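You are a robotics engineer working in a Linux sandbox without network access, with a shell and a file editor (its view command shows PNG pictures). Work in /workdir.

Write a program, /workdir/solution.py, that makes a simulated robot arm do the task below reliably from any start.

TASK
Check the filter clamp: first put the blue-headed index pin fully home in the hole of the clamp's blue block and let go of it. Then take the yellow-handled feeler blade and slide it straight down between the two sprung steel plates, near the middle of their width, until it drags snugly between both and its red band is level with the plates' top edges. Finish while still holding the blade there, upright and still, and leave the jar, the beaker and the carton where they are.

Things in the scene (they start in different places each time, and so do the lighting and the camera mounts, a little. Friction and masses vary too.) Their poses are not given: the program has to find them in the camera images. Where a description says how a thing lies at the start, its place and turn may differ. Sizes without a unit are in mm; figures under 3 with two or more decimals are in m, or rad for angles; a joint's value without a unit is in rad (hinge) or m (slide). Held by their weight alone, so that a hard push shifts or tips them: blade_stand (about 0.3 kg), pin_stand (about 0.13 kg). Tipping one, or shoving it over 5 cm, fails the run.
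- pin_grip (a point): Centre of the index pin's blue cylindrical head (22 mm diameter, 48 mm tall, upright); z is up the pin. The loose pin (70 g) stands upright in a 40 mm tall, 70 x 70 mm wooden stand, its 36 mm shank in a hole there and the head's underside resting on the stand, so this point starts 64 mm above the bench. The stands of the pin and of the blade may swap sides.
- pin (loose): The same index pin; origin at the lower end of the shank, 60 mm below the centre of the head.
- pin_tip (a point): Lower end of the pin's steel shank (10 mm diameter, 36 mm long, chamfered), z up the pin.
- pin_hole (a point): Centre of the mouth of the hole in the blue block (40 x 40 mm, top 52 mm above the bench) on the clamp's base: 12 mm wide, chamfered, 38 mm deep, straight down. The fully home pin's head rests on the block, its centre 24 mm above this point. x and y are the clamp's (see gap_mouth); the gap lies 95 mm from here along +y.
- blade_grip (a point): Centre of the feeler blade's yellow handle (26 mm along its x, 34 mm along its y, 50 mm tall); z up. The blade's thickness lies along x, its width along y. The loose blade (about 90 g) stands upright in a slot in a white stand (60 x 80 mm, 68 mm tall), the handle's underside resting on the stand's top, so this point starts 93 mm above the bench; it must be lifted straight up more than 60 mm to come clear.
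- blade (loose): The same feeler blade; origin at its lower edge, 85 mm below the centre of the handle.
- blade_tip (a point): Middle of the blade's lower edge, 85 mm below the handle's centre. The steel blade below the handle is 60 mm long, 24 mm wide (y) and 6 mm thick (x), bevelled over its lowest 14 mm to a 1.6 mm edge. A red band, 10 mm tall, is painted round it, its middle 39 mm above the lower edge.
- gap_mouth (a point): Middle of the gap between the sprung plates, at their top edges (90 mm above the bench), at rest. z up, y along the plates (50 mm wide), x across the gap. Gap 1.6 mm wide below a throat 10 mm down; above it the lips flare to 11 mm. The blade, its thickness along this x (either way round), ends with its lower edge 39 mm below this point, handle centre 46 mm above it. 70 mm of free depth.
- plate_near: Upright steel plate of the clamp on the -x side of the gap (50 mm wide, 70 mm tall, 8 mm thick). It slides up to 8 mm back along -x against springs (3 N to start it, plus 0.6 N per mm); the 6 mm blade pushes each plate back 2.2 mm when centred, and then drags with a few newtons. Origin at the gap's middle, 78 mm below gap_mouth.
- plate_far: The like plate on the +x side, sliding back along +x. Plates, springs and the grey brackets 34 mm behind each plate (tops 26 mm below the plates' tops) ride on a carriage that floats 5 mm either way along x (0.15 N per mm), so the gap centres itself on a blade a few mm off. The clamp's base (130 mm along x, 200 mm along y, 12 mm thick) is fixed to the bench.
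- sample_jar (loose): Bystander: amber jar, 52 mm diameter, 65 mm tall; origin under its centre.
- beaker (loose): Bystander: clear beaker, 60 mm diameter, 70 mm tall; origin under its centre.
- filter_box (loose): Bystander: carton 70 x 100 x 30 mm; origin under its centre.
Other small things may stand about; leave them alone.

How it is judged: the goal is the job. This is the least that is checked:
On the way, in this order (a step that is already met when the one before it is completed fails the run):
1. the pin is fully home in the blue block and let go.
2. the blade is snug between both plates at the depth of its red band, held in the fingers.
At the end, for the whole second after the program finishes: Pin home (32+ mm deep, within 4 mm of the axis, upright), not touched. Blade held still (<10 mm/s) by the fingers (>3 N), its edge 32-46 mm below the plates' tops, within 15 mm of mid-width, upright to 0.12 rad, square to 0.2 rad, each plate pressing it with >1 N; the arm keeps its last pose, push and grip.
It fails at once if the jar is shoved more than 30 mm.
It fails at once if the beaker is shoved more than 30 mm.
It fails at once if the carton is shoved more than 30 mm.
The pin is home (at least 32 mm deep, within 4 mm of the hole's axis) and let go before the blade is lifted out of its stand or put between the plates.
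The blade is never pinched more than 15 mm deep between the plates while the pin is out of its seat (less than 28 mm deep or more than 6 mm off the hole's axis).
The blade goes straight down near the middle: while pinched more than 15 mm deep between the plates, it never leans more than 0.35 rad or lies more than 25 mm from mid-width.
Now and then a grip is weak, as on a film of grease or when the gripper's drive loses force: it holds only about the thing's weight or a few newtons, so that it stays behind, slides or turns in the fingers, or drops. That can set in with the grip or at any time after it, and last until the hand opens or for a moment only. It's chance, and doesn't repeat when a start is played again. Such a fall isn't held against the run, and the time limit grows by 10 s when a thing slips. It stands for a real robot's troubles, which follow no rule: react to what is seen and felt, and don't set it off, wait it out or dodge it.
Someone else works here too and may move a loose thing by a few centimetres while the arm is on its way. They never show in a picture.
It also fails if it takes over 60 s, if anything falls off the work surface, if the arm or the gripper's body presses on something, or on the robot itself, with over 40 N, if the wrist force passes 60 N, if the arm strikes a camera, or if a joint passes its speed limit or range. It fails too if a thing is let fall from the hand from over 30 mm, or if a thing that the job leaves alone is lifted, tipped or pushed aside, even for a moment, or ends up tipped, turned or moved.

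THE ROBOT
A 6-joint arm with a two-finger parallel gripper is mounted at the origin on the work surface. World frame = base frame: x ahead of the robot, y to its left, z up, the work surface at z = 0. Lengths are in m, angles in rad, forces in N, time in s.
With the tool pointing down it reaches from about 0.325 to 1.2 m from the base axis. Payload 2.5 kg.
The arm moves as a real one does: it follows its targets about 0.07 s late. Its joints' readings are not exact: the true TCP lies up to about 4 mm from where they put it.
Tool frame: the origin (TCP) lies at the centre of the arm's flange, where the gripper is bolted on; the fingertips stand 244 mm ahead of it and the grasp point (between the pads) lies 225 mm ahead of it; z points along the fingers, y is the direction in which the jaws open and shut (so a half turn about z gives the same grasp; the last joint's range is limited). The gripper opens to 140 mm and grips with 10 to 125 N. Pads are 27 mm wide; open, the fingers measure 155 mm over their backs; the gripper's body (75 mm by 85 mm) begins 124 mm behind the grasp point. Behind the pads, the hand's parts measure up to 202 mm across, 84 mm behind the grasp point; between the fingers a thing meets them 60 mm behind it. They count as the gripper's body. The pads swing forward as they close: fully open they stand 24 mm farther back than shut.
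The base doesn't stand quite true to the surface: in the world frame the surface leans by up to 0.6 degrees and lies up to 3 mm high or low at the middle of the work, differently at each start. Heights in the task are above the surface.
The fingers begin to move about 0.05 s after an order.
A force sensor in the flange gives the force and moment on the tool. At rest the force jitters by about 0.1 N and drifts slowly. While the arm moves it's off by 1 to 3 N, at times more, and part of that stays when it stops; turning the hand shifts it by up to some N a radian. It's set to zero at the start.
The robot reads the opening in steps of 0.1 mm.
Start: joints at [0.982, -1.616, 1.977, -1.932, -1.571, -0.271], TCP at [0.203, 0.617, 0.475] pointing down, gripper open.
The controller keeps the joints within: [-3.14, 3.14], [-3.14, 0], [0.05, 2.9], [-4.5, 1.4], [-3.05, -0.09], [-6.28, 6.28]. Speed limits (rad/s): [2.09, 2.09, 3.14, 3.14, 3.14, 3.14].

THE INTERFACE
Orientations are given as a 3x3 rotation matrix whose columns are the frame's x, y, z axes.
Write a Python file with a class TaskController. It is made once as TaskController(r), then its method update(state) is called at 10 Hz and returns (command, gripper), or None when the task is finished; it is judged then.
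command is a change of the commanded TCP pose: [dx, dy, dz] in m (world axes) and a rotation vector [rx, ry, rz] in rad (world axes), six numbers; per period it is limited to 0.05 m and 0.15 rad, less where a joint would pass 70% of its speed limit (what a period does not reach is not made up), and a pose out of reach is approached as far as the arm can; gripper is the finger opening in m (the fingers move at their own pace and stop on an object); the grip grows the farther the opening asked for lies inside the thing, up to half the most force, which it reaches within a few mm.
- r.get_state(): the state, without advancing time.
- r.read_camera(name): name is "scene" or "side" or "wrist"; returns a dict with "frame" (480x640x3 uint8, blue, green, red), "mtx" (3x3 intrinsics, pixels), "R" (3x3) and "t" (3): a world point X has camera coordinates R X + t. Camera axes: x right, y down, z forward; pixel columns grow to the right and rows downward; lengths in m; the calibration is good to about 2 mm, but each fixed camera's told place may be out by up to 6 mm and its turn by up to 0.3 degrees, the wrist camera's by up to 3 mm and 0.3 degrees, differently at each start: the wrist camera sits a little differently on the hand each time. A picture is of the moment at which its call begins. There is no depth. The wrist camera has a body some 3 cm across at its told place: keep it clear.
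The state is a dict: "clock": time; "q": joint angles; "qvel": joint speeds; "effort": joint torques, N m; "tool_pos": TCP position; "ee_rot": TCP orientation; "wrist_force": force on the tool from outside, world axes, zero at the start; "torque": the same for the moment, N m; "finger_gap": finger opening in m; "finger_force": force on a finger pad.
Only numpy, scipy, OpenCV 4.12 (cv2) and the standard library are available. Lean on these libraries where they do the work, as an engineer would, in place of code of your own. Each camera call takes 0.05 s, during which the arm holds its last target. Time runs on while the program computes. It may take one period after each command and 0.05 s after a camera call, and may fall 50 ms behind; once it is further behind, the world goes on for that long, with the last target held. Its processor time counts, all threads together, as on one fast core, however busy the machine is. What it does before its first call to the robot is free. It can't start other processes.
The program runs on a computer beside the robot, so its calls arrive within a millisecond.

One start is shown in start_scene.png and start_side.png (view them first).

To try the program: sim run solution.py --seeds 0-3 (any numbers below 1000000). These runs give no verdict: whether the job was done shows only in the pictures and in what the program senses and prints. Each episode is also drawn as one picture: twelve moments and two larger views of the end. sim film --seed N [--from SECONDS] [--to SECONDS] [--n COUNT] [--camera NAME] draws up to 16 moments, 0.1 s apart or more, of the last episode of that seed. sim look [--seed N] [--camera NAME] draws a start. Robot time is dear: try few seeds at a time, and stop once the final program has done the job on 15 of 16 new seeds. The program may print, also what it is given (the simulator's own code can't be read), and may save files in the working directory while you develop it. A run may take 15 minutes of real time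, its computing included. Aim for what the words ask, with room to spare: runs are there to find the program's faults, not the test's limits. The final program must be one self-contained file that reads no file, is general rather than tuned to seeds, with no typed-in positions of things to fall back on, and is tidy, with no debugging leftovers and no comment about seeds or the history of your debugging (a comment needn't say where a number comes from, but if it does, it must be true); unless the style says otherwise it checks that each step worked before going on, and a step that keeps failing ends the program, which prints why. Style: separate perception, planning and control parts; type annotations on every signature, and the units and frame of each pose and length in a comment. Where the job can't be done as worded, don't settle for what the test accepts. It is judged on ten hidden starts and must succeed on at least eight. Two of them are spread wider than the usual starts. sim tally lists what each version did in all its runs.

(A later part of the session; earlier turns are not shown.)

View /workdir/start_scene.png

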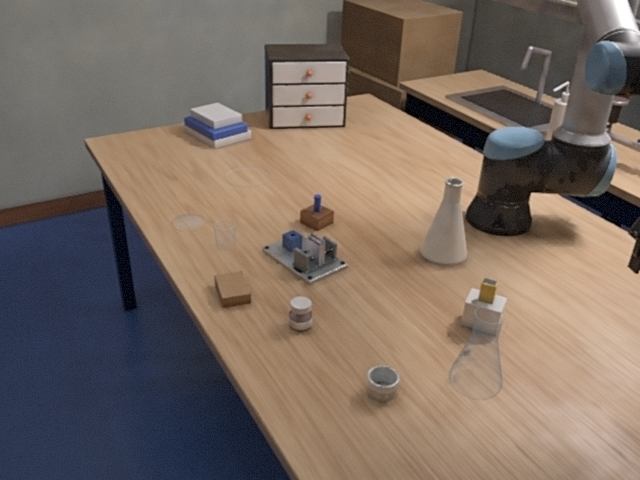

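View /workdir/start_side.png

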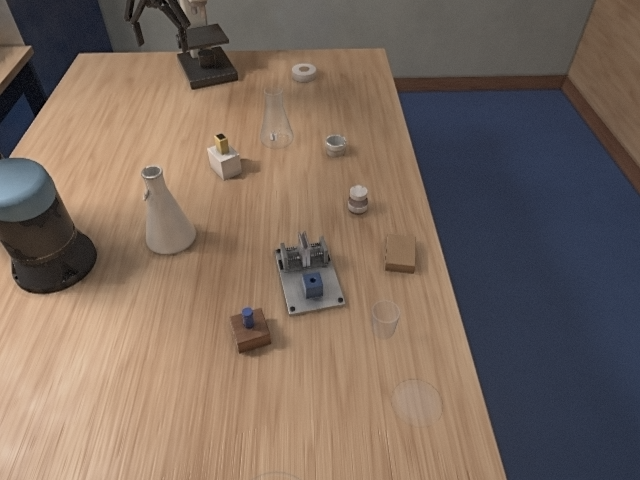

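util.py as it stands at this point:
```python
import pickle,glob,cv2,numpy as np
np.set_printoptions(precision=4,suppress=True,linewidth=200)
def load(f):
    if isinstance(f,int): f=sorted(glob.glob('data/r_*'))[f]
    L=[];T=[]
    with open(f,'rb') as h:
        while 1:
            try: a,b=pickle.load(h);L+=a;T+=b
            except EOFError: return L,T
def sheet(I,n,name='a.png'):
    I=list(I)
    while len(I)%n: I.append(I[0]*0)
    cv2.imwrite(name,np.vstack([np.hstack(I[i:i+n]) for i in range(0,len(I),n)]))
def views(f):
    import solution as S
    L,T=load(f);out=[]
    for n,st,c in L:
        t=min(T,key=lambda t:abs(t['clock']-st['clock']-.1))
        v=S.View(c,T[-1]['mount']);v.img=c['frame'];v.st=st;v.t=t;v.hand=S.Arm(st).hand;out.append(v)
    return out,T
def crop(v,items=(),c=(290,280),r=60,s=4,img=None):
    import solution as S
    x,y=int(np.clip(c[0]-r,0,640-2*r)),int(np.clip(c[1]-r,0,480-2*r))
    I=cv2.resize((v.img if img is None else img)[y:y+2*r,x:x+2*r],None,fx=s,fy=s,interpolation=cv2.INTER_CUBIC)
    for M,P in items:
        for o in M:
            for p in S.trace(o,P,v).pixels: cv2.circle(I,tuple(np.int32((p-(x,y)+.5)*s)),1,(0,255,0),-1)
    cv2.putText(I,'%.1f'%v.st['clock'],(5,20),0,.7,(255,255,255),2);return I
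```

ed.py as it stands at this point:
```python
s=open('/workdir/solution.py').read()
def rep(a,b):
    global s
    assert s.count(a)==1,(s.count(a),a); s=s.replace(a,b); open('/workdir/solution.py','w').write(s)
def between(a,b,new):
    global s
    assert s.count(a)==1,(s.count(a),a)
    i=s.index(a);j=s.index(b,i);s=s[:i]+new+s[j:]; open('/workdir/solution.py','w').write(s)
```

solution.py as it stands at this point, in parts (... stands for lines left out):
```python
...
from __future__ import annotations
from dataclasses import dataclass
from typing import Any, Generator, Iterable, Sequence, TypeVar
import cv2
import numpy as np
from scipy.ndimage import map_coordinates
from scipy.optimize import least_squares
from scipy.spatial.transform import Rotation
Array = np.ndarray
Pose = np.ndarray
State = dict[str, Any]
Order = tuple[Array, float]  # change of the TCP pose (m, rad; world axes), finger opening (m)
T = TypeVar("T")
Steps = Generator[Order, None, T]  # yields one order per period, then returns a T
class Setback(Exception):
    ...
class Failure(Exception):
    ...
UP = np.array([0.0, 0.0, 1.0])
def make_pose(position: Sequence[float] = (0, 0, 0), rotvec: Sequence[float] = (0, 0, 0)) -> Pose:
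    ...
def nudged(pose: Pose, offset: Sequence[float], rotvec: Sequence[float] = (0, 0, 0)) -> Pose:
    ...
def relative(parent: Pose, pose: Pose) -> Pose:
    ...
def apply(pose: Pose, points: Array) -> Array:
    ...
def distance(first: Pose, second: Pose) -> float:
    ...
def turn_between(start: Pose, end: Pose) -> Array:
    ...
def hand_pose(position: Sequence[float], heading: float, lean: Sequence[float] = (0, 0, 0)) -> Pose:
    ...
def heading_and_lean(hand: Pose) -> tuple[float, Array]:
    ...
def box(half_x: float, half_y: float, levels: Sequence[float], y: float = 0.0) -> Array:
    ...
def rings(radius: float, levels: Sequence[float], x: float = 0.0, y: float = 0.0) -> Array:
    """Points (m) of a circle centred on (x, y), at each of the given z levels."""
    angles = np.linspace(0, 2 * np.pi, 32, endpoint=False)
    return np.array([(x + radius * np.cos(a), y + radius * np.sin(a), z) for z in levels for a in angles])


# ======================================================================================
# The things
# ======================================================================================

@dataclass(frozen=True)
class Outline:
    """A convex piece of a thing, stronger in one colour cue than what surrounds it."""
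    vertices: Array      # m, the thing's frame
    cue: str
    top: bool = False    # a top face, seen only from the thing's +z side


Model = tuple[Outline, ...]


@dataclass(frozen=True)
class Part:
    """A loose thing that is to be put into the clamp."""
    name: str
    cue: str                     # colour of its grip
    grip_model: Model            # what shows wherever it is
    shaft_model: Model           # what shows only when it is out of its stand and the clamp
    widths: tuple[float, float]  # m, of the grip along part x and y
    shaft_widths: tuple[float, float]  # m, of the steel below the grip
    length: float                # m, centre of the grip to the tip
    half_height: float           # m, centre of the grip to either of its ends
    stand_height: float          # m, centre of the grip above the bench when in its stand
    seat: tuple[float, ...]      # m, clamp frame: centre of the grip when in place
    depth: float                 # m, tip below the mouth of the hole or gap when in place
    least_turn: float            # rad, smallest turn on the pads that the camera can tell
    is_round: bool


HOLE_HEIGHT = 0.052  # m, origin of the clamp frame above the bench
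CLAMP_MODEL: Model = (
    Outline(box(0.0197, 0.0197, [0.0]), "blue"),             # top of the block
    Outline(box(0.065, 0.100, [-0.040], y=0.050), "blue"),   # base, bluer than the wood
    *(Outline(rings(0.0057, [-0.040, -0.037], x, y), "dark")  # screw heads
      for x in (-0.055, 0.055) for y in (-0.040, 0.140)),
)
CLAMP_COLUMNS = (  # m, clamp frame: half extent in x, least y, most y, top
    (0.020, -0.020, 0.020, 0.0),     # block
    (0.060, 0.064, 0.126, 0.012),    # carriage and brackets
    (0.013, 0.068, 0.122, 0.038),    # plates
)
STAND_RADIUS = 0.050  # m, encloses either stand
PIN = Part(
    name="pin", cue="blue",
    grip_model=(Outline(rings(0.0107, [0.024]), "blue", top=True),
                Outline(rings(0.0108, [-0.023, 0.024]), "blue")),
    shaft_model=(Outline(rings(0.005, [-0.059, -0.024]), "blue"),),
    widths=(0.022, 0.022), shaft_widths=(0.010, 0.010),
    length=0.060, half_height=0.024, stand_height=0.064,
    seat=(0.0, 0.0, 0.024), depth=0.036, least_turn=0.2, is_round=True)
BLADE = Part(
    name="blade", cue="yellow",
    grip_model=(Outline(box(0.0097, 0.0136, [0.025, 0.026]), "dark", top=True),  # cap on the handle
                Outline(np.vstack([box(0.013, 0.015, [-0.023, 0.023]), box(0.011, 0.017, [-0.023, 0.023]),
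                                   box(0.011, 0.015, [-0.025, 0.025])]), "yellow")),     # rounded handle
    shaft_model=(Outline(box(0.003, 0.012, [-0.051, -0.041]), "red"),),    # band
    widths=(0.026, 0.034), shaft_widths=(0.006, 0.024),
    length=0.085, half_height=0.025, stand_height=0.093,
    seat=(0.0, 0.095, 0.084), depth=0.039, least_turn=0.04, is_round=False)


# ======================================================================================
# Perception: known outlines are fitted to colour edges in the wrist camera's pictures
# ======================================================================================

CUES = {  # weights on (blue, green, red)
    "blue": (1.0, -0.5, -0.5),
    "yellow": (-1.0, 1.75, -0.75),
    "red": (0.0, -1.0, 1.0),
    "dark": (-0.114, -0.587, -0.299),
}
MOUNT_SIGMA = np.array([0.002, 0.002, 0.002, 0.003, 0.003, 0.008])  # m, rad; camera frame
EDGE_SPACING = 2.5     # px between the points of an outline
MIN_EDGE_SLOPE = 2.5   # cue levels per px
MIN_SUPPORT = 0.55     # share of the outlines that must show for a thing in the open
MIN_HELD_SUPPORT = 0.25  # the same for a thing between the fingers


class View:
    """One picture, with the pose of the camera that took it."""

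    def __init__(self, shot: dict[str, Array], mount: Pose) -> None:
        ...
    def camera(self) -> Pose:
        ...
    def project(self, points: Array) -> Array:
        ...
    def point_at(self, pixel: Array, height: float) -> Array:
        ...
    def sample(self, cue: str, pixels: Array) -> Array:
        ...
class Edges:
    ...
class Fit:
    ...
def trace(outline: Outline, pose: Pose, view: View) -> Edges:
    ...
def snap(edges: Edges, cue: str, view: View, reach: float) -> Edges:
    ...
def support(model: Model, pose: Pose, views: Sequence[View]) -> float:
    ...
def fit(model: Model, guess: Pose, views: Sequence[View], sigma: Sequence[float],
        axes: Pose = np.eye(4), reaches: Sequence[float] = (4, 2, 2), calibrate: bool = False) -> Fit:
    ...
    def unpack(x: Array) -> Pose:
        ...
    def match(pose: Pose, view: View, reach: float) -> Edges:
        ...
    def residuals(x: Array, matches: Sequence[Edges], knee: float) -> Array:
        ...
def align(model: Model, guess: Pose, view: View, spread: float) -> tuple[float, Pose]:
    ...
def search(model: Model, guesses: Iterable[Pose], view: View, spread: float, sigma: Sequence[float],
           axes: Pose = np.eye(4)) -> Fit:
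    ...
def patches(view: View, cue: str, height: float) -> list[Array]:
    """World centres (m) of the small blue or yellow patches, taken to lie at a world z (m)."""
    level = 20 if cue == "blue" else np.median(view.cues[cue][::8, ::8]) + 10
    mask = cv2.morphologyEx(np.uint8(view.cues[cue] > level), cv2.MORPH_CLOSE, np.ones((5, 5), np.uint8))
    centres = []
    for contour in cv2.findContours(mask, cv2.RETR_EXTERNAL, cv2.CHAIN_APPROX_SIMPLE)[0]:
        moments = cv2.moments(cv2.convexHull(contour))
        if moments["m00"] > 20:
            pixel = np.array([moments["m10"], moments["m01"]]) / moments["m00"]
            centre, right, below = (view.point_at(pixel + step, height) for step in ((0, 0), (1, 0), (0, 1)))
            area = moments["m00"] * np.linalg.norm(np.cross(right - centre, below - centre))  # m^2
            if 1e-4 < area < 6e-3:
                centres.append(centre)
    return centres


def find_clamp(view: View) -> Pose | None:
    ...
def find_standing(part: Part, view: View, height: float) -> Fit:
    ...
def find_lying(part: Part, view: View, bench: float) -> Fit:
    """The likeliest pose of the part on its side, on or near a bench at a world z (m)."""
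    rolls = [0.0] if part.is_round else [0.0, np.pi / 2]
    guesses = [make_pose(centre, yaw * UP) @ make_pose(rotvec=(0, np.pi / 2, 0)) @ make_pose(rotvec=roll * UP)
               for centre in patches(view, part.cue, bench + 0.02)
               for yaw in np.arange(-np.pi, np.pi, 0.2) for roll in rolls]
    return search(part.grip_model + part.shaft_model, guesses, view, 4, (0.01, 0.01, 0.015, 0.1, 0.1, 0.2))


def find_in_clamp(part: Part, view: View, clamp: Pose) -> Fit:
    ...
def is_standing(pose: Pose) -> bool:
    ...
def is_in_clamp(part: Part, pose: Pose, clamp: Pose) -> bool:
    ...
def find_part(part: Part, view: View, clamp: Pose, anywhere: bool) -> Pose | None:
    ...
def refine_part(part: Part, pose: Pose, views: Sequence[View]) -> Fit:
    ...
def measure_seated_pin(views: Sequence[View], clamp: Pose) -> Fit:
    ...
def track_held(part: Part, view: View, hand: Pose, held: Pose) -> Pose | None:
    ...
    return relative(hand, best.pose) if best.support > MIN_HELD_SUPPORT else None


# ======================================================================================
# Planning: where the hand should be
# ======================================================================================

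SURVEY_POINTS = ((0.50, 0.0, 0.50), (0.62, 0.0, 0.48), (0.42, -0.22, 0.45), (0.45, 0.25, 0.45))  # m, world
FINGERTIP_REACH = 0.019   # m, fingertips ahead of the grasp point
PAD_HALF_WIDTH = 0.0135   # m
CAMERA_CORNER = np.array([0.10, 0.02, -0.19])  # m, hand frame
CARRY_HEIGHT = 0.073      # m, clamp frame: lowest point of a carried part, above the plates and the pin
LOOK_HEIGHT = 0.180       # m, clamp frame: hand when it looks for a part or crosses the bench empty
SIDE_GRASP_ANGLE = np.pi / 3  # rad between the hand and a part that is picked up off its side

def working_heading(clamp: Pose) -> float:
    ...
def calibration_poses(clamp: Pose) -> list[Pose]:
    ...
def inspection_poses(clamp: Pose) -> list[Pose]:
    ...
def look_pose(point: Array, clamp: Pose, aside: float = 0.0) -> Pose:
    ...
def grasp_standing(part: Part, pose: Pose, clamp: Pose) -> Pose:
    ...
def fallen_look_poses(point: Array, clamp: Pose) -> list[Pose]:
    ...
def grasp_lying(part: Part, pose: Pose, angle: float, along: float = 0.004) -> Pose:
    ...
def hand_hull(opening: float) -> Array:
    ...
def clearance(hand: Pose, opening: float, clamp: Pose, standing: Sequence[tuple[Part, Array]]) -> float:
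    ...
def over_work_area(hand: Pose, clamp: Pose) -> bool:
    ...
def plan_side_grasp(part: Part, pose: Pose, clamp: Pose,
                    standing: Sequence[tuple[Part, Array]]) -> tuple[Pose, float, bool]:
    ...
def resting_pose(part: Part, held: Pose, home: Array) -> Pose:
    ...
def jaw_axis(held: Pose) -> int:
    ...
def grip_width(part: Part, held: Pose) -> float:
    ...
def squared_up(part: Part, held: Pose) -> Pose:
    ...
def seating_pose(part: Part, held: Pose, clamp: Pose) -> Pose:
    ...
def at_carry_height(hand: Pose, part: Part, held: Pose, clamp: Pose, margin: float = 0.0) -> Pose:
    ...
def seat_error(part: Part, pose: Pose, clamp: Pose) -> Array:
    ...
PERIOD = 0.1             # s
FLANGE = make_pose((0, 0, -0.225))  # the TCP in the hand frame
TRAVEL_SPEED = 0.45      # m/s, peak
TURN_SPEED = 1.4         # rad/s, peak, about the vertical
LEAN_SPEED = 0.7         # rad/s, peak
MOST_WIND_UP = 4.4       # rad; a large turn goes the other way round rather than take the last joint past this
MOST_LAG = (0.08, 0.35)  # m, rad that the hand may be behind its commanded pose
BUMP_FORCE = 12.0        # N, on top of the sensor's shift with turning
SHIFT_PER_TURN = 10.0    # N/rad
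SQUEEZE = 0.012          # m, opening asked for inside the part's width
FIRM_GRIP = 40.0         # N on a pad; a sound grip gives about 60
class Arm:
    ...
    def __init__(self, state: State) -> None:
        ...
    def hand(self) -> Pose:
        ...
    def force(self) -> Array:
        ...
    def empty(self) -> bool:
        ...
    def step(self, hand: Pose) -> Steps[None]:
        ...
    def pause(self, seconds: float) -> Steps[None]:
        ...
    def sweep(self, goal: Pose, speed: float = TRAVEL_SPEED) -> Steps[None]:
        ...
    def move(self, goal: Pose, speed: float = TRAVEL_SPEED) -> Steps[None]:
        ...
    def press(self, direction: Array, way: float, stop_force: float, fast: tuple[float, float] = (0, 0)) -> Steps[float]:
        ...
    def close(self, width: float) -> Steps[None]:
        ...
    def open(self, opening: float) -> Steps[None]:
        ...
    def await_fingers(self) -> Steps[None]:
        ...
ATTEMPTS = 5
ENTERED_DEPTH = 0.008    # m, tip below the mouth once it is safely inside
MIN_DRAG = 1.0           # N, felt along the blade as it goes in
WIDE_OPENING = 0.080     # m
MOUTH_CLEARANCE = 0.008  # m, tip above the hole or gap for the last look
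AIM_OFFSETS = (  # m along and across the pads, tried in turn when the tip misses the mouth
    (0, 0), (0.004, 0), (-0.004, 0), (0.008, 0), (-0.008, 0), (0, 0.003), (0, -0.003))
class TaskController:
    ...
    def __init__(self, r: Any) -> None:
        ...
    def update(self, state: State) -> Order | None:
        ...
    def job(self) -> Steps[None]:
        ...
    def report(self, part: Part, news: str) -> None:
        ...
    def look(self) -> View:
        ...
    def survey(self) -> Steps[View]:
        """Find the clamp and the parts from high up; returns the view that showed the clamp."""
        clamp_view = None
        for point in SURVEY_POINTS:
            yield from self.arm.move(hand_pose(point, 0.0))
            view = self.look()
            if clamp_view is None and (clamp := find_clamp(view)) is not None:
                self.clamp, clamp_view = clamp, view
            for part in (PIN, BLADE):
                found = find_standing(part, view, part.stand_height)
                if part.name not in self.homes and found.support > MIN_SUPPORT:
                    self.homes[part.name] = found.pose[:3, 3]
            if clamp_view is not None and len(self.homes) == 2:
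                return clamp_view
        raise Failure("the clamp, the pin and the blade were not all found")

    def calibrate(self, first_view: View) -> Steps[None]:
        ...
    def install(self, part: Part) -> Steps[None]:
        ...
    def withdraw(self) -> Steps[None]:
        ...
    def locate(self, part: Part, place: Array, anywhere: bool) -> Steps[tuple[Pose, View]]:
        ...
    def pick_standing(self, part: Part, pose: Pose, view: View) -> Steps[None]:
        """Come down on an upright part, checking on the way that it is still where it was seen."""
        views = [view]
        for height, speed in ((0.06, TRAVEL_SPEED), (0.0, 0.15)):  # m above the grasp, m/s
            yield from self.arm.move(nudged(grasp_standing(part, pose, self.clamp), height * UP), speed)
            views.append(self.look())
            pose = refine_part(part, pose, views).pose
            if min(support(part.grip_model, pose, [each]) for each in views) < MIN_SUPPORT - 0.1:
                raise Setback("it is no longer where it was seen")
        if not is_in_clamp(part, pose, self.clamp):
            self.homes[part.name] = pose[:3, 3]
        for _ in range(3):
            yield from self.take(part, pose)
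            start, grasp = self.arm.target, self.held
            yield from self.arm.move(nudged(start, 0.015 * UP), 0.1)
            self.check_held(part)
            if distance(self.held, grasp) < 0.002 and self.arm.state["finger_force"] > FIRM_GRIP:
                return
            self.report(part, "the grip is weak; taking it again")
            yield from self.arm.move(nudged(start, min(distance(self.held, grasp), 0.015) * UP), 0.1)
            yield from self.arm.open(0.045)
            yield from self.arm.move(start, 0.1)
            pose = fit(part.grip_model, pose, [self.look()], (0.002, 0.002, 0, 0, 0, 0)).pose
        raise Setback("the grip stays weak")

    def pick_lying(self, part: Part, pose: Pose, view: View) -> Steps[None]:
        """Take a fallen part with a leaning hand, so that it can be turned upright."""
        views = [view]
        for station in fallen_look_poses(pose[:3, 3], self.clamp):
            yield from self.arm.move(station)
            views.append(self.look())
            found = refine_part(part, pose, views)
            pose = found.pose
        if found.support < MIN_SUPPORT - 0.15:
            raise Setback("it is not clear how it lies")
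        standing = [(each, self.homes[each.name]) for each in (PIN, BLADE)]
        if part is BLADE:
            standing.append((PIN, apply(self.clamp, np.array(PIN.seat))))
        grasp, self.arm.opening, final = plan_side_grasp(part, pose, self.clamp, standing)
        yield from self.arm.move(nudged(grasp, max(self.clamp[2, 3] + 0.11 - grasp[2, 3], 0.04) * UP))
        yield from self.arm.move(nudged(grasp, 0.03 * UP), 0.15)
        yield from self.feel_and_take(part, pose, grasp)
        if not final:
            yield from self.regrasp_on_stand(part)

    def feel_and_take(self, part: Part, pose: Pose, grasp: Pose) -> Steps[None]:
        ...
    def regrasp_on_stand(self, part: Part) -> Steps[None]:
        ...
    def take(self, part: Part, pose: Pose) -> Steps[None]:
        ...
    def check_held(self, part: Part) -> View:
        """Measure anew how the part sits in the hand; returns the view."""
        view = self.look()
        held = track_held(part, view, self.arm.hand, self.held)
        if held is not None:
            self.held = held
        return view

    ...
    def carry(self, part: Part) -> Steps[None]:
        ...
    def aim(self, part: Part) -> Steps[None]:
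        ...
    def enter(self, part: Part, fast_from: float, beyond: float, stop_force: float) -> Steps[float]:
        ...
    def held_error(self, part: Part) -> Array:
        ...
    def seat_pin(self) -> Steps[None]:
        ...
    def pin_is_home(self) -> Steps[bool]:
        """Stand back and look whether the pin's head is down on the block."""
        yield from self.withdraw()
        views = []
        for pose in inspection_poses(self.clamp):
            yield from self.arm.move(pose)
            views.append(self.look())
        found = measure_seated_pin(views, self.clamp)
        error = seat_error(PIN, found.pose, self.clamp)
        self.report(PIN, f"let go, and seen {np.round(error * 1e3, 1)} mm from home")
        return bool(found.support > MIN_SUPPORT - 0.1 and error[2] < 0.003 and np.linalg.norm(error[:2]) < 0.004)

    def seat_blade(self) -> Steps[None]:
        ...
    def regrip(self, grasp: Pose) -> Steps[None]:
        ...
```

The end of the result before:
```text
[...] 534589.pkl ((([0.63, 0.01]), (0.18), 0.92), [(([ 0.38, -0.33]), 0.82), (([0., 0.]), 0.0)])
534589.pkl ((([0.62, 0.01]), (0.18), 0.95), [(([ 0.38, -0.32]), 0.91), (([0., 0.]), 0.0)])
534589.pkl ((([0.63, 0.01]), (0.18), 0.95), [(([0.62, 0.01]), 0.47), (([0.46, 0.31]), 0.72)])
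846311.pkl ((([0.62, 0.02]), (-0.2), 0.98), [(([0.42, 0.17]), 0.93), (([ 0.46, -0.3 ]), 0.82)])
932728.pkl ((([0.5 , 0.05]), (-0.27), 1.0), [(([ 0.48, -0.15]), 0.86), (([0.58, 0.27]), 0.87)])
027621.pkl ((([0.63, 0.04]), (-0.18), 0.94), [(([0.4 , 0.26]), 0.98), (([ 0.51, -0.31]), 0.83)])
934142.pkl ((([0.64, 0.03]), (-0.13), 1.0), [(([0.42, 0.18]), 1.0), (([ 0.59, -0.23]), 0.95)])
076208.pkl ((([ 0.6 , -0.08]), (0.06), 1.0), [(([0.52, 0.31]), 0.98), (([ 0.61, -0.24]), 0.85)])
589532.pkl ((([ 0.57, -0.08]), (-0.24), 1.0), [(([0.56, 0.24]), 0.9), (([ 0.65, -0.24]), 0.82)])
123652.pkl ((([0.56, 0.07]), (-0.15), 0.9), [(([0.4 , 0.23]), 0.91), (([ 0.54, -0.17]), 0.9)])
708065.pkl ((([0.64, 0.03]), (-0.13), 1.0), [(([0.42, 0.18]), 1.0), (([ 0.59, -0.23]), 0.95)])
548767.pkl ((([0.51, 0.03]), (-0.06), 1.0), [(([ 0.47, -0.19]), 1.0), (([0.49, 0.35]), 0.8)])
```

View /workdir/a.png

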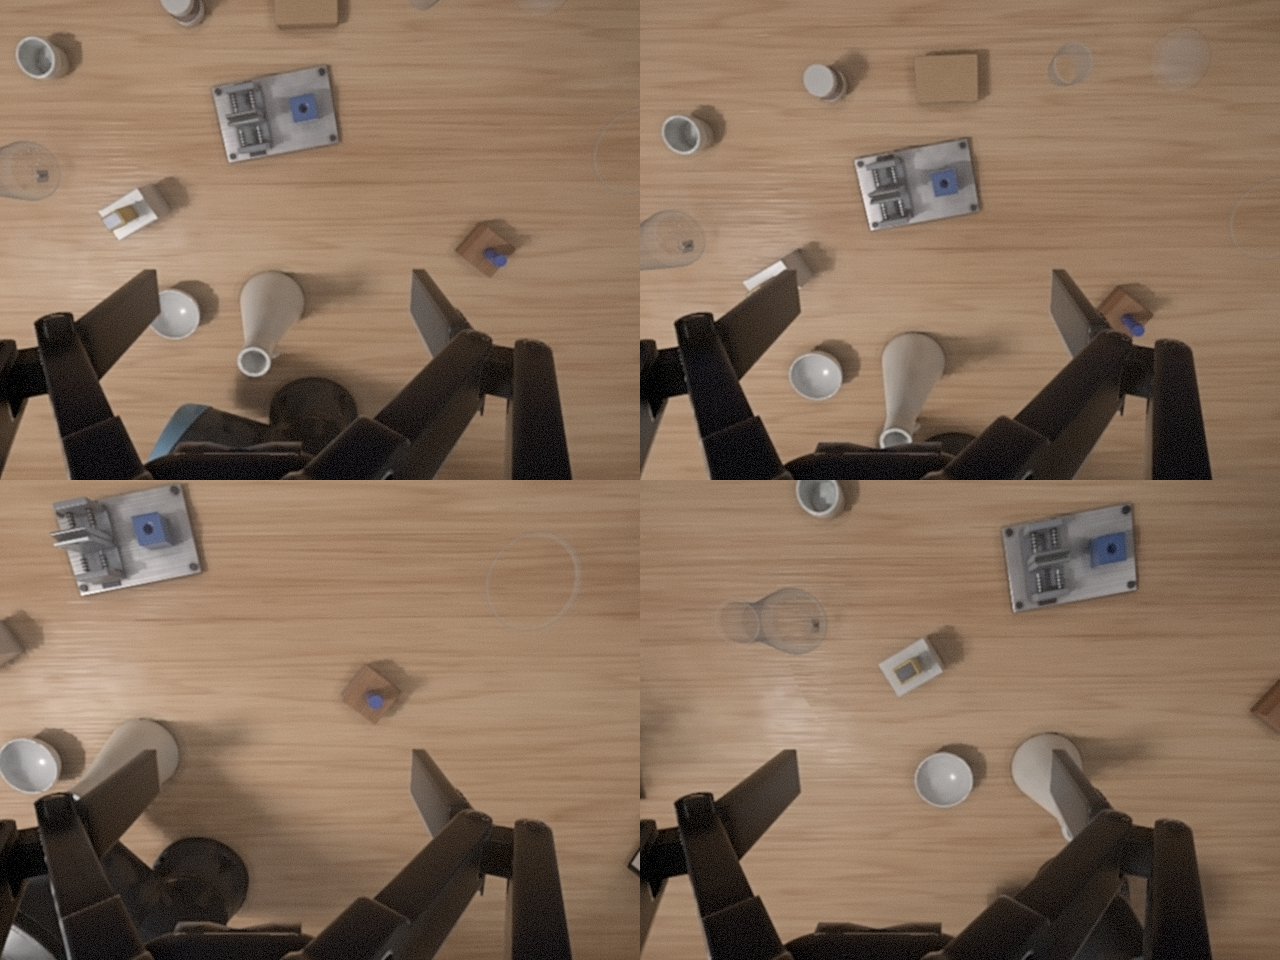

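```bash
cd /workdir; cat > t16.py <<'E'
from util import *
import solution as S
from solution import *
from dataclasses import replace
for k in (0,.15,.3): CUES['c%g'%k]=tuple(np.array(CUES['blue'])+k*np.array(CUES['dark']))
I=[];R=[]
for f in sorted(glob.glob('data/r_*'))[2:]:
    V,T=views(f)
    g=[i for i,v in enumerate(V) if .023<v.st['finger_gap']<.026]
    if not g or any(x in f for x in('494260','589532','123652','548767','708065')): continue
    j=g[0];P=V[j].hand@V[j].t['held']
    row=[]
    for v,p in [(V[0],P)]+[(v,P) for v in V[j-3:j]]+[(V[i],V[i].hand@V[i].t['held']) for i in (g[0],g[-3],g[-1])]:
        r=[]
        for cue in('dark','c0','c0.15','c0.3'):
            M=(replace(BLADE.grip_model[0],cue=cue),BLADE.grip_model[1])
            F=fit(M,p,[v],(.003,.003,0,0,0,.02));r.append((support(M[:1],F.pose,[v]),distance(F.pose,p)*1e3))
        row.append(r);I.append(crop(v,c=v.project(p[:3,3]),r=45,s=2))
    R.append(row)
R=np.array(R);print(R[...,0].min(0),R[...,0].mean(0),R[...,1].max(0),R[...,1].mean(0),sep='\n')
n=len(I)//7;sheet([I[i*7+k] for k in range(7) for i in range(n)],n)
E
python3 t16.py
```

View /workdir/a.png

```text
[[0.3043 0.4783 0.48   0.6   ]
 [1.     0.4889 0.8261 0.9783]
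 [0.8364 0.6852 0.9636 1.    ]
 [0.7429 0.9855 1.     0.9571]
 [0.6143 0.7971 0.942  0.9275]
 [0.6957 0.7826 0.8986 0.942 ]
 [0.7826 0.7246 0.8261 0.913 ]]
[[0.8763 0.5705 0.7354 0.898 ]
 [1.     0.6579 0.943  0.9957]
 [0.9818 0.8042 0.9927 1.    ]
 [0.934  0.9957 1.     0.9957]
 [0.8834 0.932  0.9711 0.9639]
 [0.919  0.9018 0.9567 0.9668]
 [0.9291 0.8845 0.9437 0.9581]]
[[4.1333 4.1255 3.6466 3.4563]
 [1.029  1.1258 1.0688 1.0575]
 [0.6861 0.6834 0.7098 0.7007]
 [1.0224 0.7881 0.7418 0.7923]
 [0.1811 0.7012 0.5241 0.4444]
 [0.7979 0.8843 0.8675 0.8486]
 [0.249  0.438  0.3387 0.2822]]
[[2.2463 2.4792 2.1818 2.1941]
 [0.463  0.4489 0.4428 0.452 ]
 [0.4911 0.507  0.5411 0.5348]
 [0.5275 0.6259 0.5606 0.544 ]
 [0.0334 0.2359 0.1716 0.1312]
 [0.1773 0.3352 0.2669 0.2302]
 [0.1276 0.2853 0.214  0.1717]]
```

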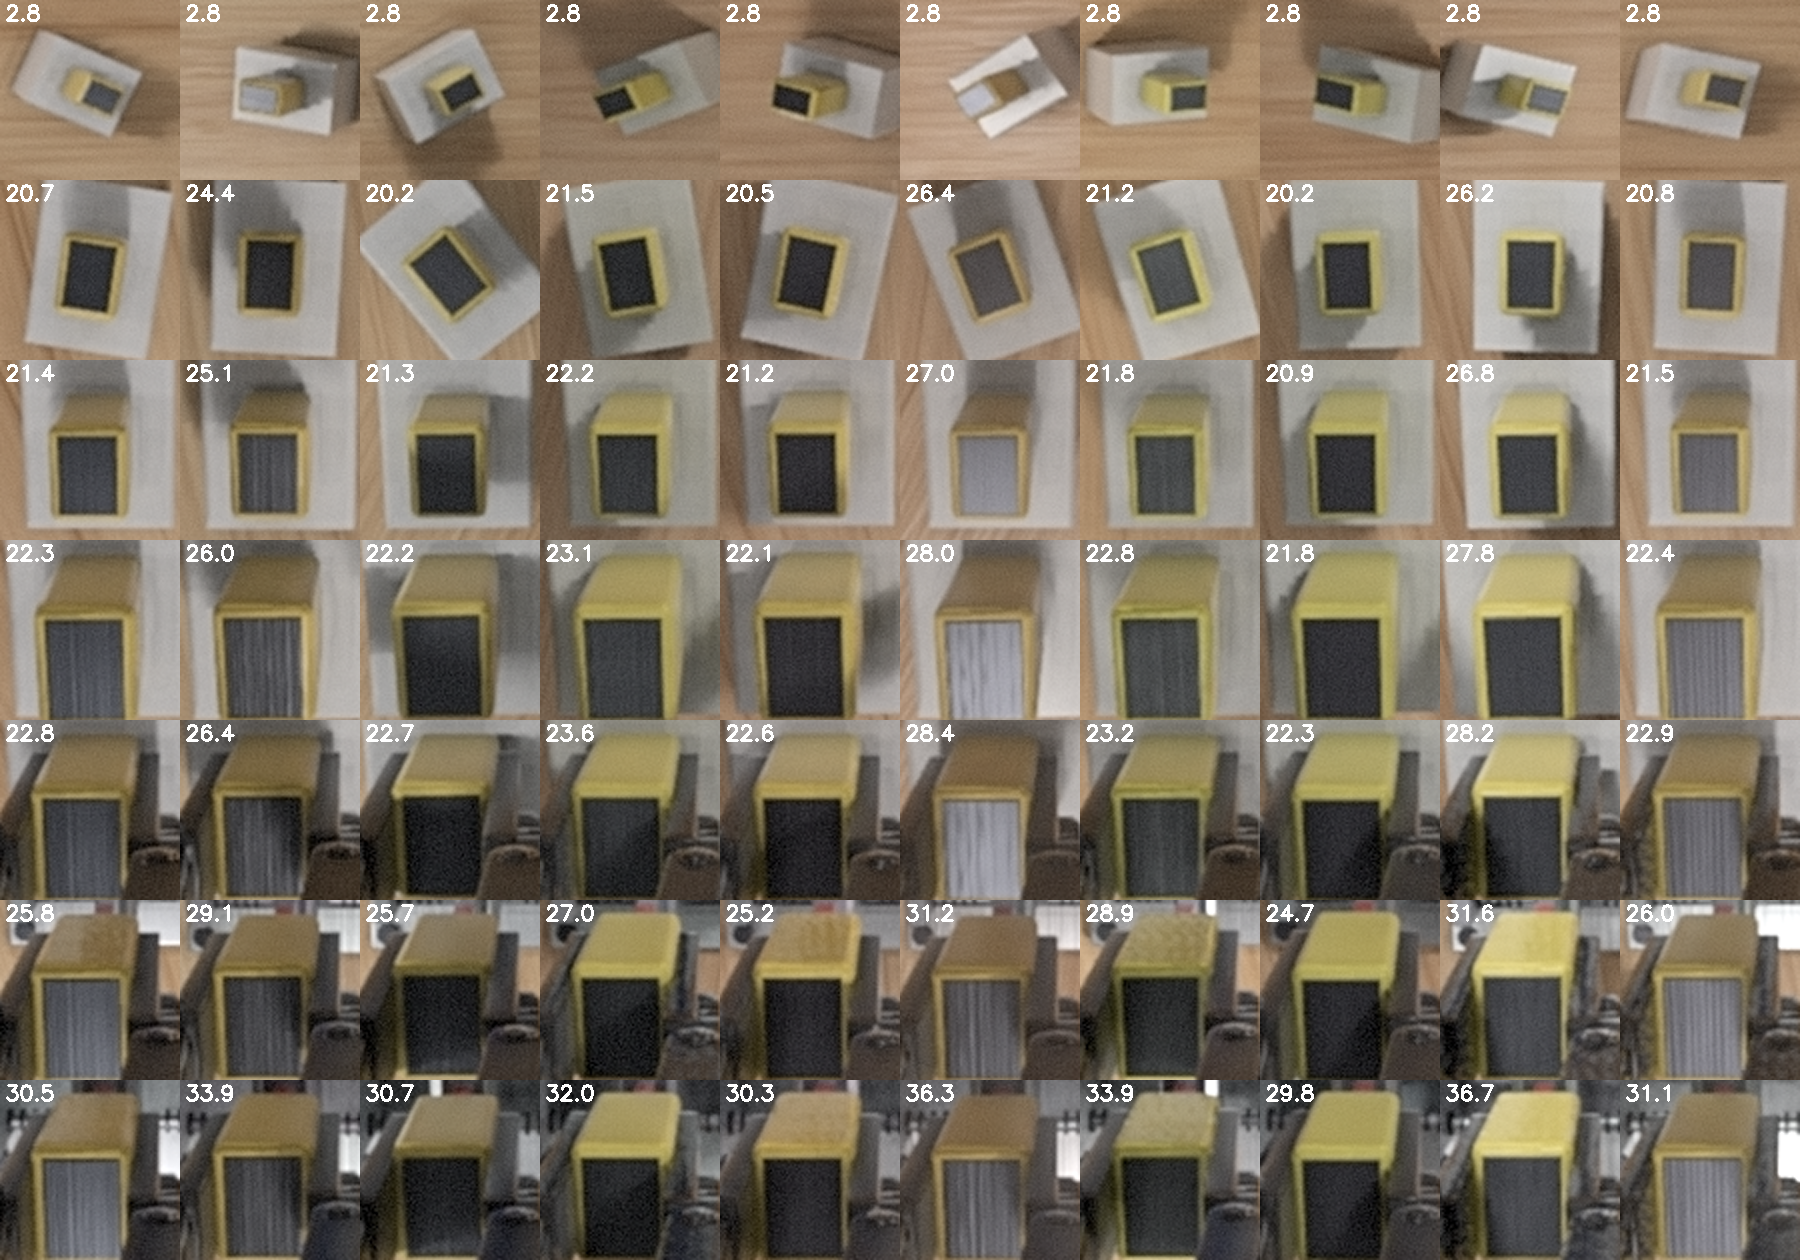

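```bash
cd /workdir; python3 - <<'E'
from ed import *
rep('''    "dark": (-0.114, -0.587, -0.299),
''','''    "dark": (-0.114, -0.587, -0.299),
    "grey": (0.97, -0.68, -0.59),  # less yellow and somewhat darker, which holds under glare
''')
rep('[0.025, 0.026]), "dark", top','[0.025, 0.026]), "grey", top')
between("SURVEY_POINTS =","FINGERTIP_REACH =",'''SURVEY_POINTS = (  # m, world: hand positions from which the bench is searched, in turn
    (0.50, 0.0, 0.50), (0.40, 0.0, 0.48), (0.45, 0.25, 0.45), (0.45, -0.25, 0.45), (0.62, 0.0, 0.48))
''')
rep('''                if part.name not in self.homes and found.support > MIN_SUPPORT:
                    self.homes[part.name] = found.pose[:3, 3]''','''                if found.support > MIN_DISTANT_SUPPORT and not is_in_clamp(part, found.pose, self.clamp):
                    self.homes.setdefault(part.name, found.pose[:3, 3])''')
rep("MIN_HELD_SUPPORT = 0.25 ","MIN_DISTANT_SUPPORT = 0.4  # the same for a part that is worth a closer look\nMIN_HELD_SUPPORT = 0.25 ")
rep("::8]) + 10","::8]) + 8")
E
cat > t17.py <<'E'
from util import *
from solution import *
from scipy.ndimage import maximum_filter
for f in sorted(glob.glob('data/r_*'))[2:]:
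    V,T=views(f)
    g=[i for i,v in enumerate(V) if .023<v.st['finger_gap']<.026];p=[i for i,v in enumerate(V) if .017<v.st['finger_gap']<.022]
    if not g or any(x in f for x in('494260','589532','123652','548767','708065')): continue
    o=[]
    for part,j in((PIN,p[0]),(BLADE,g[0])):
        P=V[j].hand@V[j].t['held'];C=V[j].t['clamp']
        for v in(V[0],V[j-3]):
            F=find_standing(part,v,part.stand_height);u=np.int32(v.project(P[:3,3]+.02*UP));c=v.cues[part.cue]
            o+=['%.2f %3.0fmm pk%3.0f n%d|'%(F.support,distance(F.pose,P)*1e3,np.sort(c[u[1]-20:u[1]+20,u[0]-20:u[0]+20].ravel())[-60]-(np.median(c) if part is BLADE else 0),len(patches(v,part.cue,.1)))]
        o+=['%.2f ||'%min(support(part.grip_model,P,[v]) for v in V[j-3:j])]
    print(*o)
E
python3 t17.py; (cat solution.py rec.py; echo "DROP={'pin':.2}"; cat drop.py) > dp.py; sim run dp.py --seeds 6
```

```text
0.95   2mm pk 52 n3| 0.85   3mm pk 76 n2| 0.86 || 0.81   4mm pk 23 n1| 0.95   1mm pk 24 n1| 0.55 ||
0.98   7mm pk 58 n3| 0.89   6mm pk 75 n3| 0.82 || 0.64   3mm pk 13 n1| 0.99   2mm pk 17 n1| 0.73 ||
0.96   3mm pk 54 n3| 0.86   1mm pk 74 n2| 0.70 || 0.70   2mm pk 24 n1| 0.87   2mm pk 24 n1| 0.67 ||
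1.00   1mm pk 40 n3| 0.86   2mm pk 62 n2| 0.75 || 0.87   3mm pk 43 n1| 0.96   2mm pk 40 n1| 0.71 ||
1.00   4mm pk 53 n2| 0.87   1mm pk 72 n2| 0.77 || 0.81   8mm pk 32 n1| 0.99   5mm pk 33 n1| 0.77 ||
0.81   3mm pk 36 n3| 0.86   0mm pk 54 n1| 0.87 || 0.55   1mm pk 11 n1| 0.86   3mm pk 19 n1| 0.41 ||
0.96   1mm pk 45 n3| 0.86   2mm pk 78 n2| 0.82 || 0.82   2mm pk 47 n1| 0.95   2mm pk 45 n1| 0.82 ||
0.86   7mm pk 59 n2| 0.86   6mm pk 81 n2| 0.70 || 0.81   7mm pk 45 n1| 0.96   1mm pk 46 n1| 0.84 ||
0.98   1mm pk 63 n3| 0.91   3mm pk 83 n1| 0.76 || 0.76   3mm pk 32 n1| 0.99   4mm pk 41 n1| 0.70 ||
1.00   3mm pk 50 n3| 0.86   1mm pk 70 n2| 0.80 || 0.88   1mm pk 27 n1| 0.99   2mm pk 23 n1| 0.67 ||
seed 6: ran (47.81 s, 1.21 s of it while the program computed)
  peaks (forces smoothed over 0.04 s; joint_speed as a share of its limit): {'wrist_N': 9.47, 'joint_speed': 0.47}
  printed:
    data/r_1799218900469477846.pkl
      [held 11.5] [ 0.3 -0.   2.8] -> [ 0.3 -0.   2.8] pitch -0.0 sup 0.41 F 61
      [test drop] pin 11.9
    12.3 s, pin: it slipped out of the fingers.
      [held 23.0] [ 5.1  0.9 12.6] -> [ 6.1  0.9 12. ] pitch 0.866 sup 0.53 F 62
    35.2 s, pin: let go, and seen [ 1.3  0.2 -0.8] mm from home.
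    46.2 s, blade: seen [0.1 0.  0.1] mm from its place, leaning 0.00 rad, after dragging with 3.3 N.
    Done: the pin is home and the blade is held between the plates.
      [weak] 12.0 12.3 4 0.0
seed 6 drawn, picture: /workdir/pics/film_26_6.png
1 run
```

```bash
cd /workdir; python3 - <<'E'
from ed import *
rep("::8]) + 8","::8]) + 6")
rep('''    "red": (0.0''','''    "ochre": (-1.0, 1.35, -0.35),  # yellow against white and steel as well as wood, in warm light too
    "red": (0.0''')
rep(''']), "yellow")),     # rounded handle''',''']), "ochre")),  # rounded handle''')
E
python3 t17.py; python3 - <<'E'
from util import *
from solution import *
V,T=views(-1);V=[v for v in V if v.st['clock']>12.3][:8];C=V[0].t['clamp'];M=PIN.grip_model+PIN.shaft_model
F=find_lying(PIN,V[0],C[2,3]-.052);print(F.support);P=F.pose
for k in(2,3):F=refine_part(PIN,P,V[:k]);P=F.pose;print(F.support,relative(C,P)[:3,2:].T)
sheet([crop(v,[(M,P)],c=v.project(P[:3,3]),r=80,s=3) for v in V[:3]]+[crop(v,r=80,s=3) for v in V[3:]],4)
E
```

View /workdir/a.png

```text
0.95   2mm pk 52 n3| 0.85   3mm pk 76 n2| 0.86 || 0.83   4mm pk 23 n1| 0.96   1mm pk 24 n1| 0.58 ||
0.98   7mm pk 58 n3| 0.89   6mm pk 75 n3| 0.82 || 0.67   3mm pk 13 n1| 0.99   2mm pk 17 n1| 0.74 ||
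0.96   3mm pk 54 n3| 0.86   1mm pk 74 n2| 0.70 || 0.71   2mm pk 24 n1| 0.88   3mm pk 24 n1| 0.69 ||
1.00   1mm pk 40 n3| 0.86   2mm pk 62 n2| 0.75 || 0.86   3mm pk 43 n1| 0.98   2mm pk 40 n1| 0.69 ||
1.00   4mm pk 53 n2| 0.87   1mm pk 72 n2| 0.77 || 0.77   8mm pk 32 n1| 1.00   5mm pk 33 n1| 0.74 ||
0.81   3mm pk 36 n3| 0.86   0mm pk 54 n1| 0.87 || 0.64   2mm pk 11 n1| 0.91   3mm pk 19 n1| 0.43 ||
0.96   1mm pk 45 n3| 0.86   2mm pk 78 n2| 0.82 || 0.82   2mm pk 47 n1| 0.97   1mm pk 45 n1| 0.79 ||
0.86   7mm pk 59 n2| 0.86   6mm pk 81 n2| 0.70 || 0.79   8mm pk 45 n1| 0.98   1mm pk 46 n1| 0.85 ||
0.98   1mm pk 63 n3| 0.91   3mm pk 83 n1| 0.76 || 0.75   4mm pk 32 n1| 1.00   3mm pk 41 n1| 0.70 ||
1.00   3mm pk 50 n3| 0.86   1mm pk 70 n2| 0.80 || 0.88   1mm pk 27 n1| 0.99   2mm pk 23 n1| 0.69 ||
1.00   4mm pk 53 n2| 0.87   1mm pk 72 n2| 0.77 || 0.77   8mm pk 32 n1| 0.98   4mm pk 33 n1| 0.76 ||
0.8297682709447416
0.8251748251748252 [[ 0.9867  0.1523 -0.0566]
 [ 0.1299 -0.0403 -0.0412]]
0.6860575249749391 [[ 0.9845  0.1502  0.0904]
 [ 0.1299 -0.0408 -0.0403]]
```

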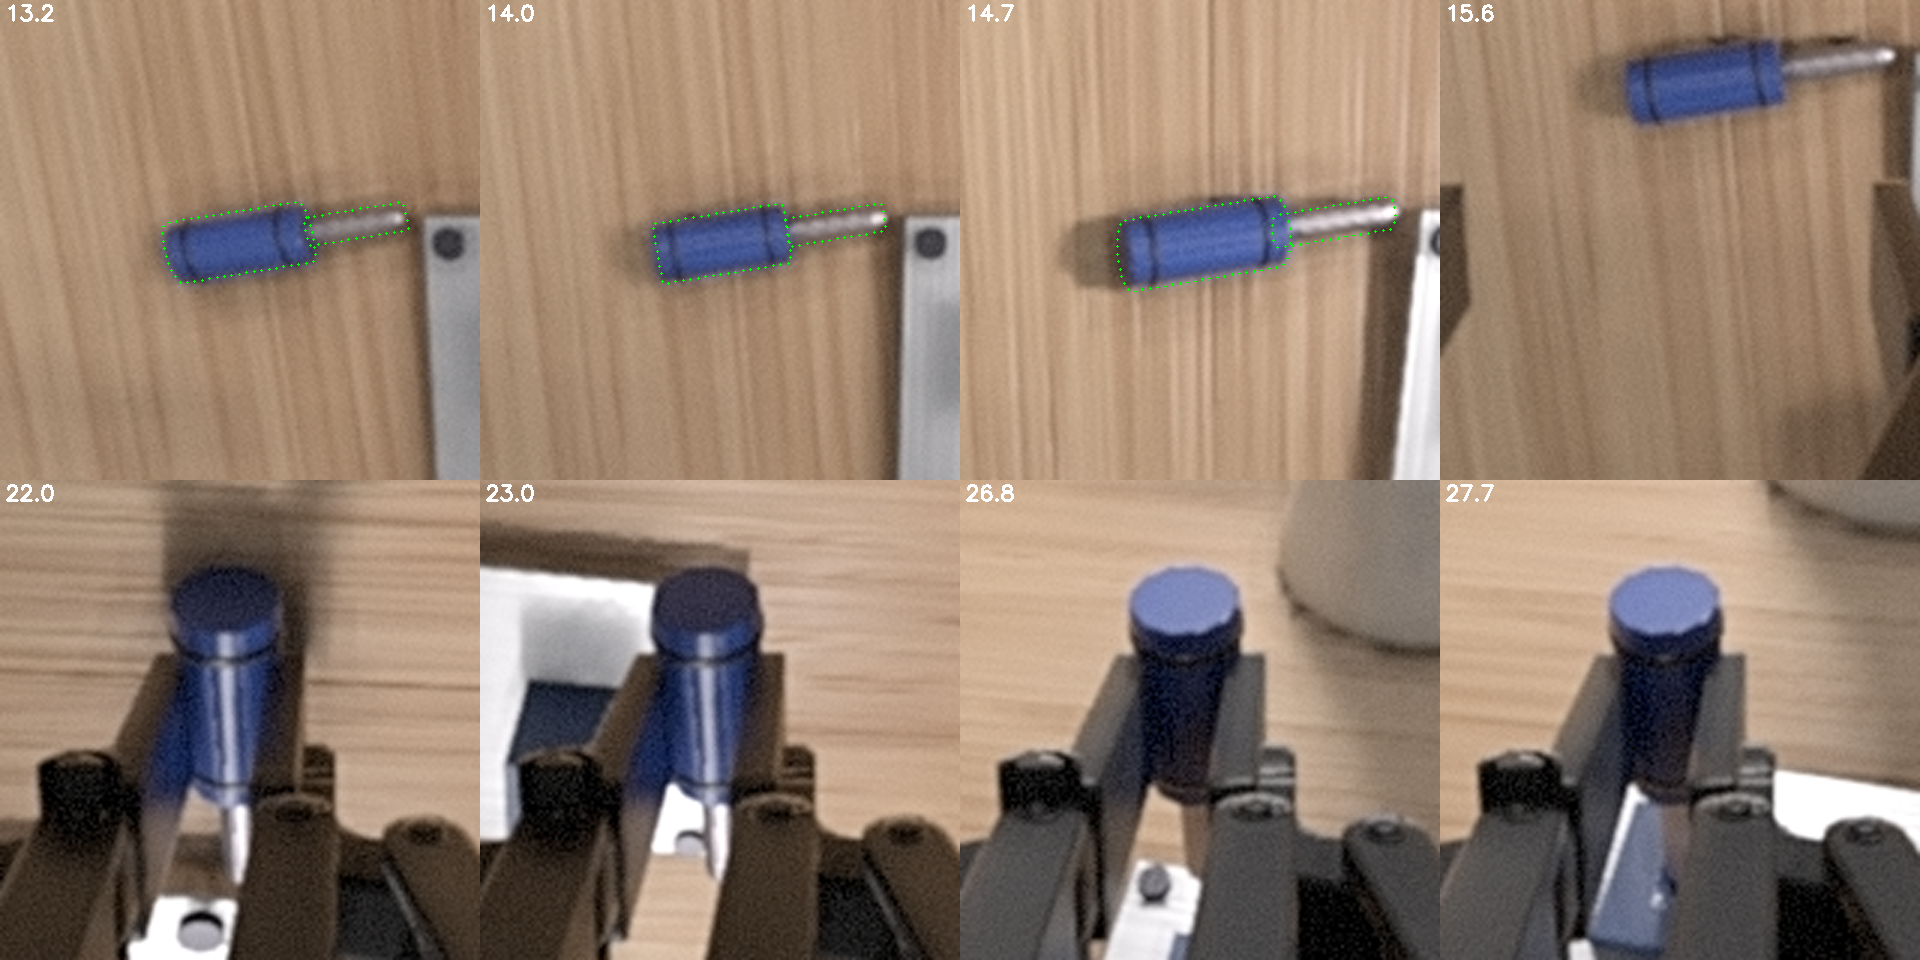

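```bash
cd /workdir; python3 - <<'E'
from ed import *
rep('''    "grey": (0.97''','''    "light": (0.114, 0.587, 0.299),
    "grey": (0.97''')
rep("    widths: tuple[float, float]  # m, of the grip","    glint_model: Model           # rough highlights that tell which way the shaft points\n    widths: tuple[float, float]  # m, of the grip")
rep('''[-0.059, -0.024]), "blue"),),
''','''[-0.059, -0.024]), "blue"),),
    glint_model=(Outline(rings(0.002, [-0.058, -0.027]), "light"),),
''')
rep('''"red"),),    # band
''','''"red"),),  # band
    glint_model=(),
''')
rep('''    return search(part.grip_model + part.shaft_model, guesses, view, 4, (0.01, 0.01, 0.015, 0.1, 0.1, 0.2))''','''    model = part.grip_model + part.shaft_model + part.glint_model
    return search(model, guesses, view, 4, (0.01, 0.01, 0.015, 0.1, 0.1, 0.2))''')
rep("MIN_SUPPORT = 0.55     # share of the outlines that must show for a thing in the open\n","# Least share of a model's outlines that must lie on edges for a thing to count as seen:\nMIN_SUPPORT = 0.5          # when it is searched for\n")
rep("MIN_DISTANT_SUPPORT = 0.4  # the same for a part that is worth a closer look\n","MIN_WEAK_SUPPORT = 0.35    # where it is expected, or where a closer look will follow\n")
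rep("MIN_HELD_SUPPORT = 0.25  # the same for a thing between the fingers","MIN_HELD_SUPPORT = 0.2     # when the fingers hide much of it")
rep("found.support > MIN_DISTANT_SUPPORT","found.support > MIN_WEAK_SUPPORT")
rep("in views) < MIN_SUPPORT - 0.1:","in views) < MIN_WEAK_SUPPORT:")
rep("found.support < MIN_SUPPORT - 0.15","found.support < MIN_WEAK_SUPPORT")
rep("found.support > MIN_SUPPORT - 0.1 and","found.support > MIN_WEAK_SUPPORT and")
rep('''        if held is not None:
            self.held = held
''','''        if held is None:
            raise Setback("it cannot be made out between the fingers")
        self.held = held
''')
E
cat > drop2.py <<'E'

_R=TaskController
class TaskController(_R):
    """test only: opens the fingers once per part just over its mouth"""
    def __init__(s,r): _R.__init__(s,r); s.todo={'pin','blade'}; s.k=0
    def update(s,st):
        c=_R.update(s,st); a=s.c.arm
        if c is None: return c
        if a.gripping:
            part=PIN if a.opening<.011 else BLADE
            e=seat_error(part,a.hand@s.c.held,s.c.clamp)
            if part.name in s.todo and np.linalg.norm(e[:2])<.005 and e[2]<part.depth+.007:
                s.todo.remove(part.name); s.k=5; s.o=a.opening+.014; print('  [test drop]',part.name,round(st['clock'],1))
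        if s.k: s.k-=1; return c[0],s.o
        return c
E
cat solution.py rec.py drop2.py > d2.py; sim run d2.py --seeds 11;  (cat solution.py rec.py; echo "DROP={'pin':.4}"; cat drop.py) > dp.py; sim run dp.py --seeds 8
```

```text
seed 11: ran (33.77 s, 1.37 s of it while the program computed)
  peaks (forces smoothed over 0.04 s; joint_speed as a share of its limit): {'wrist_N': 17.96, 'joint_speed': 0.47}
  printed:
    data/r_1799219018068078501.pkl
      [held 11.4] [0.5 0.8 3.1] -> [0.5 0.8 3.1] pitch -0.0 sup 0.4 F 61
      [test drop] pin 14.2
      [held 15.1] [0.5 0.8 3.1] -> [ 0.5  0.8 45.3] pitch -0.0 sup 0.35 F 61
    16.9 s, pin: let go, and seen [ 0.9 -0.7 -1.4] mm from home.
    20.8 s, blade: the grip is weak; taking it again.
      [test drop] blade 26.2
      [held 29.9] [0.  0.2 1.9] -> [ 0.   0.2 20.3] pitch -0.0 sup 0.69 F 63
    29.9 s, blade: seen [  0.    0.  -18.4] mm from its place, leaning 0.00 rad, after dragging with 3.2 N.
    32.3 s, blade: seen [-0.2 -0.  -0.2] mm from its place, leaning 0.00 rad, after dragging with 3.2 N.
    Done: the pin is home and the blade is held between the plates.
      [weak] 14.3 26.7 44 0.0
seed 11 drawn, picture: /workdir/pics/film_27_11.png
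1 run
seed 8: ran (49.78 s, 1.48 s of it while the program computed)
  peaks (forces smoothed over 0.04 s; joint_speed as a share of its limit): {'wrist_N': 11.0, 'joint_speed': 0.46}
  printed:
    data/r_1799219069808181050.pkl
      [held 11.6] [0.6 0.2 2.6] -> [0.6 0.2 2.6] pitch -0.0 sup 0.4 F 61
      [test drop] pin 12.2
    12.7 s, pin: it slipped out of the fingers.
    35.4 s, pin: let go, and seen [ 0.8 -0.4 -2.6] mm from home.
    48.2 s, blade: seen [ 0. -0.  0.] mm from its place, leaning 0.00 rad, after dragging with 2.7 N.
    Done: the pin is home and the blade is held between the plates.
      [weak] 12.3 12.7 4 0.0
seed 8 drawn, picture: /workdir/pics/film_28_8.png
1 run
```

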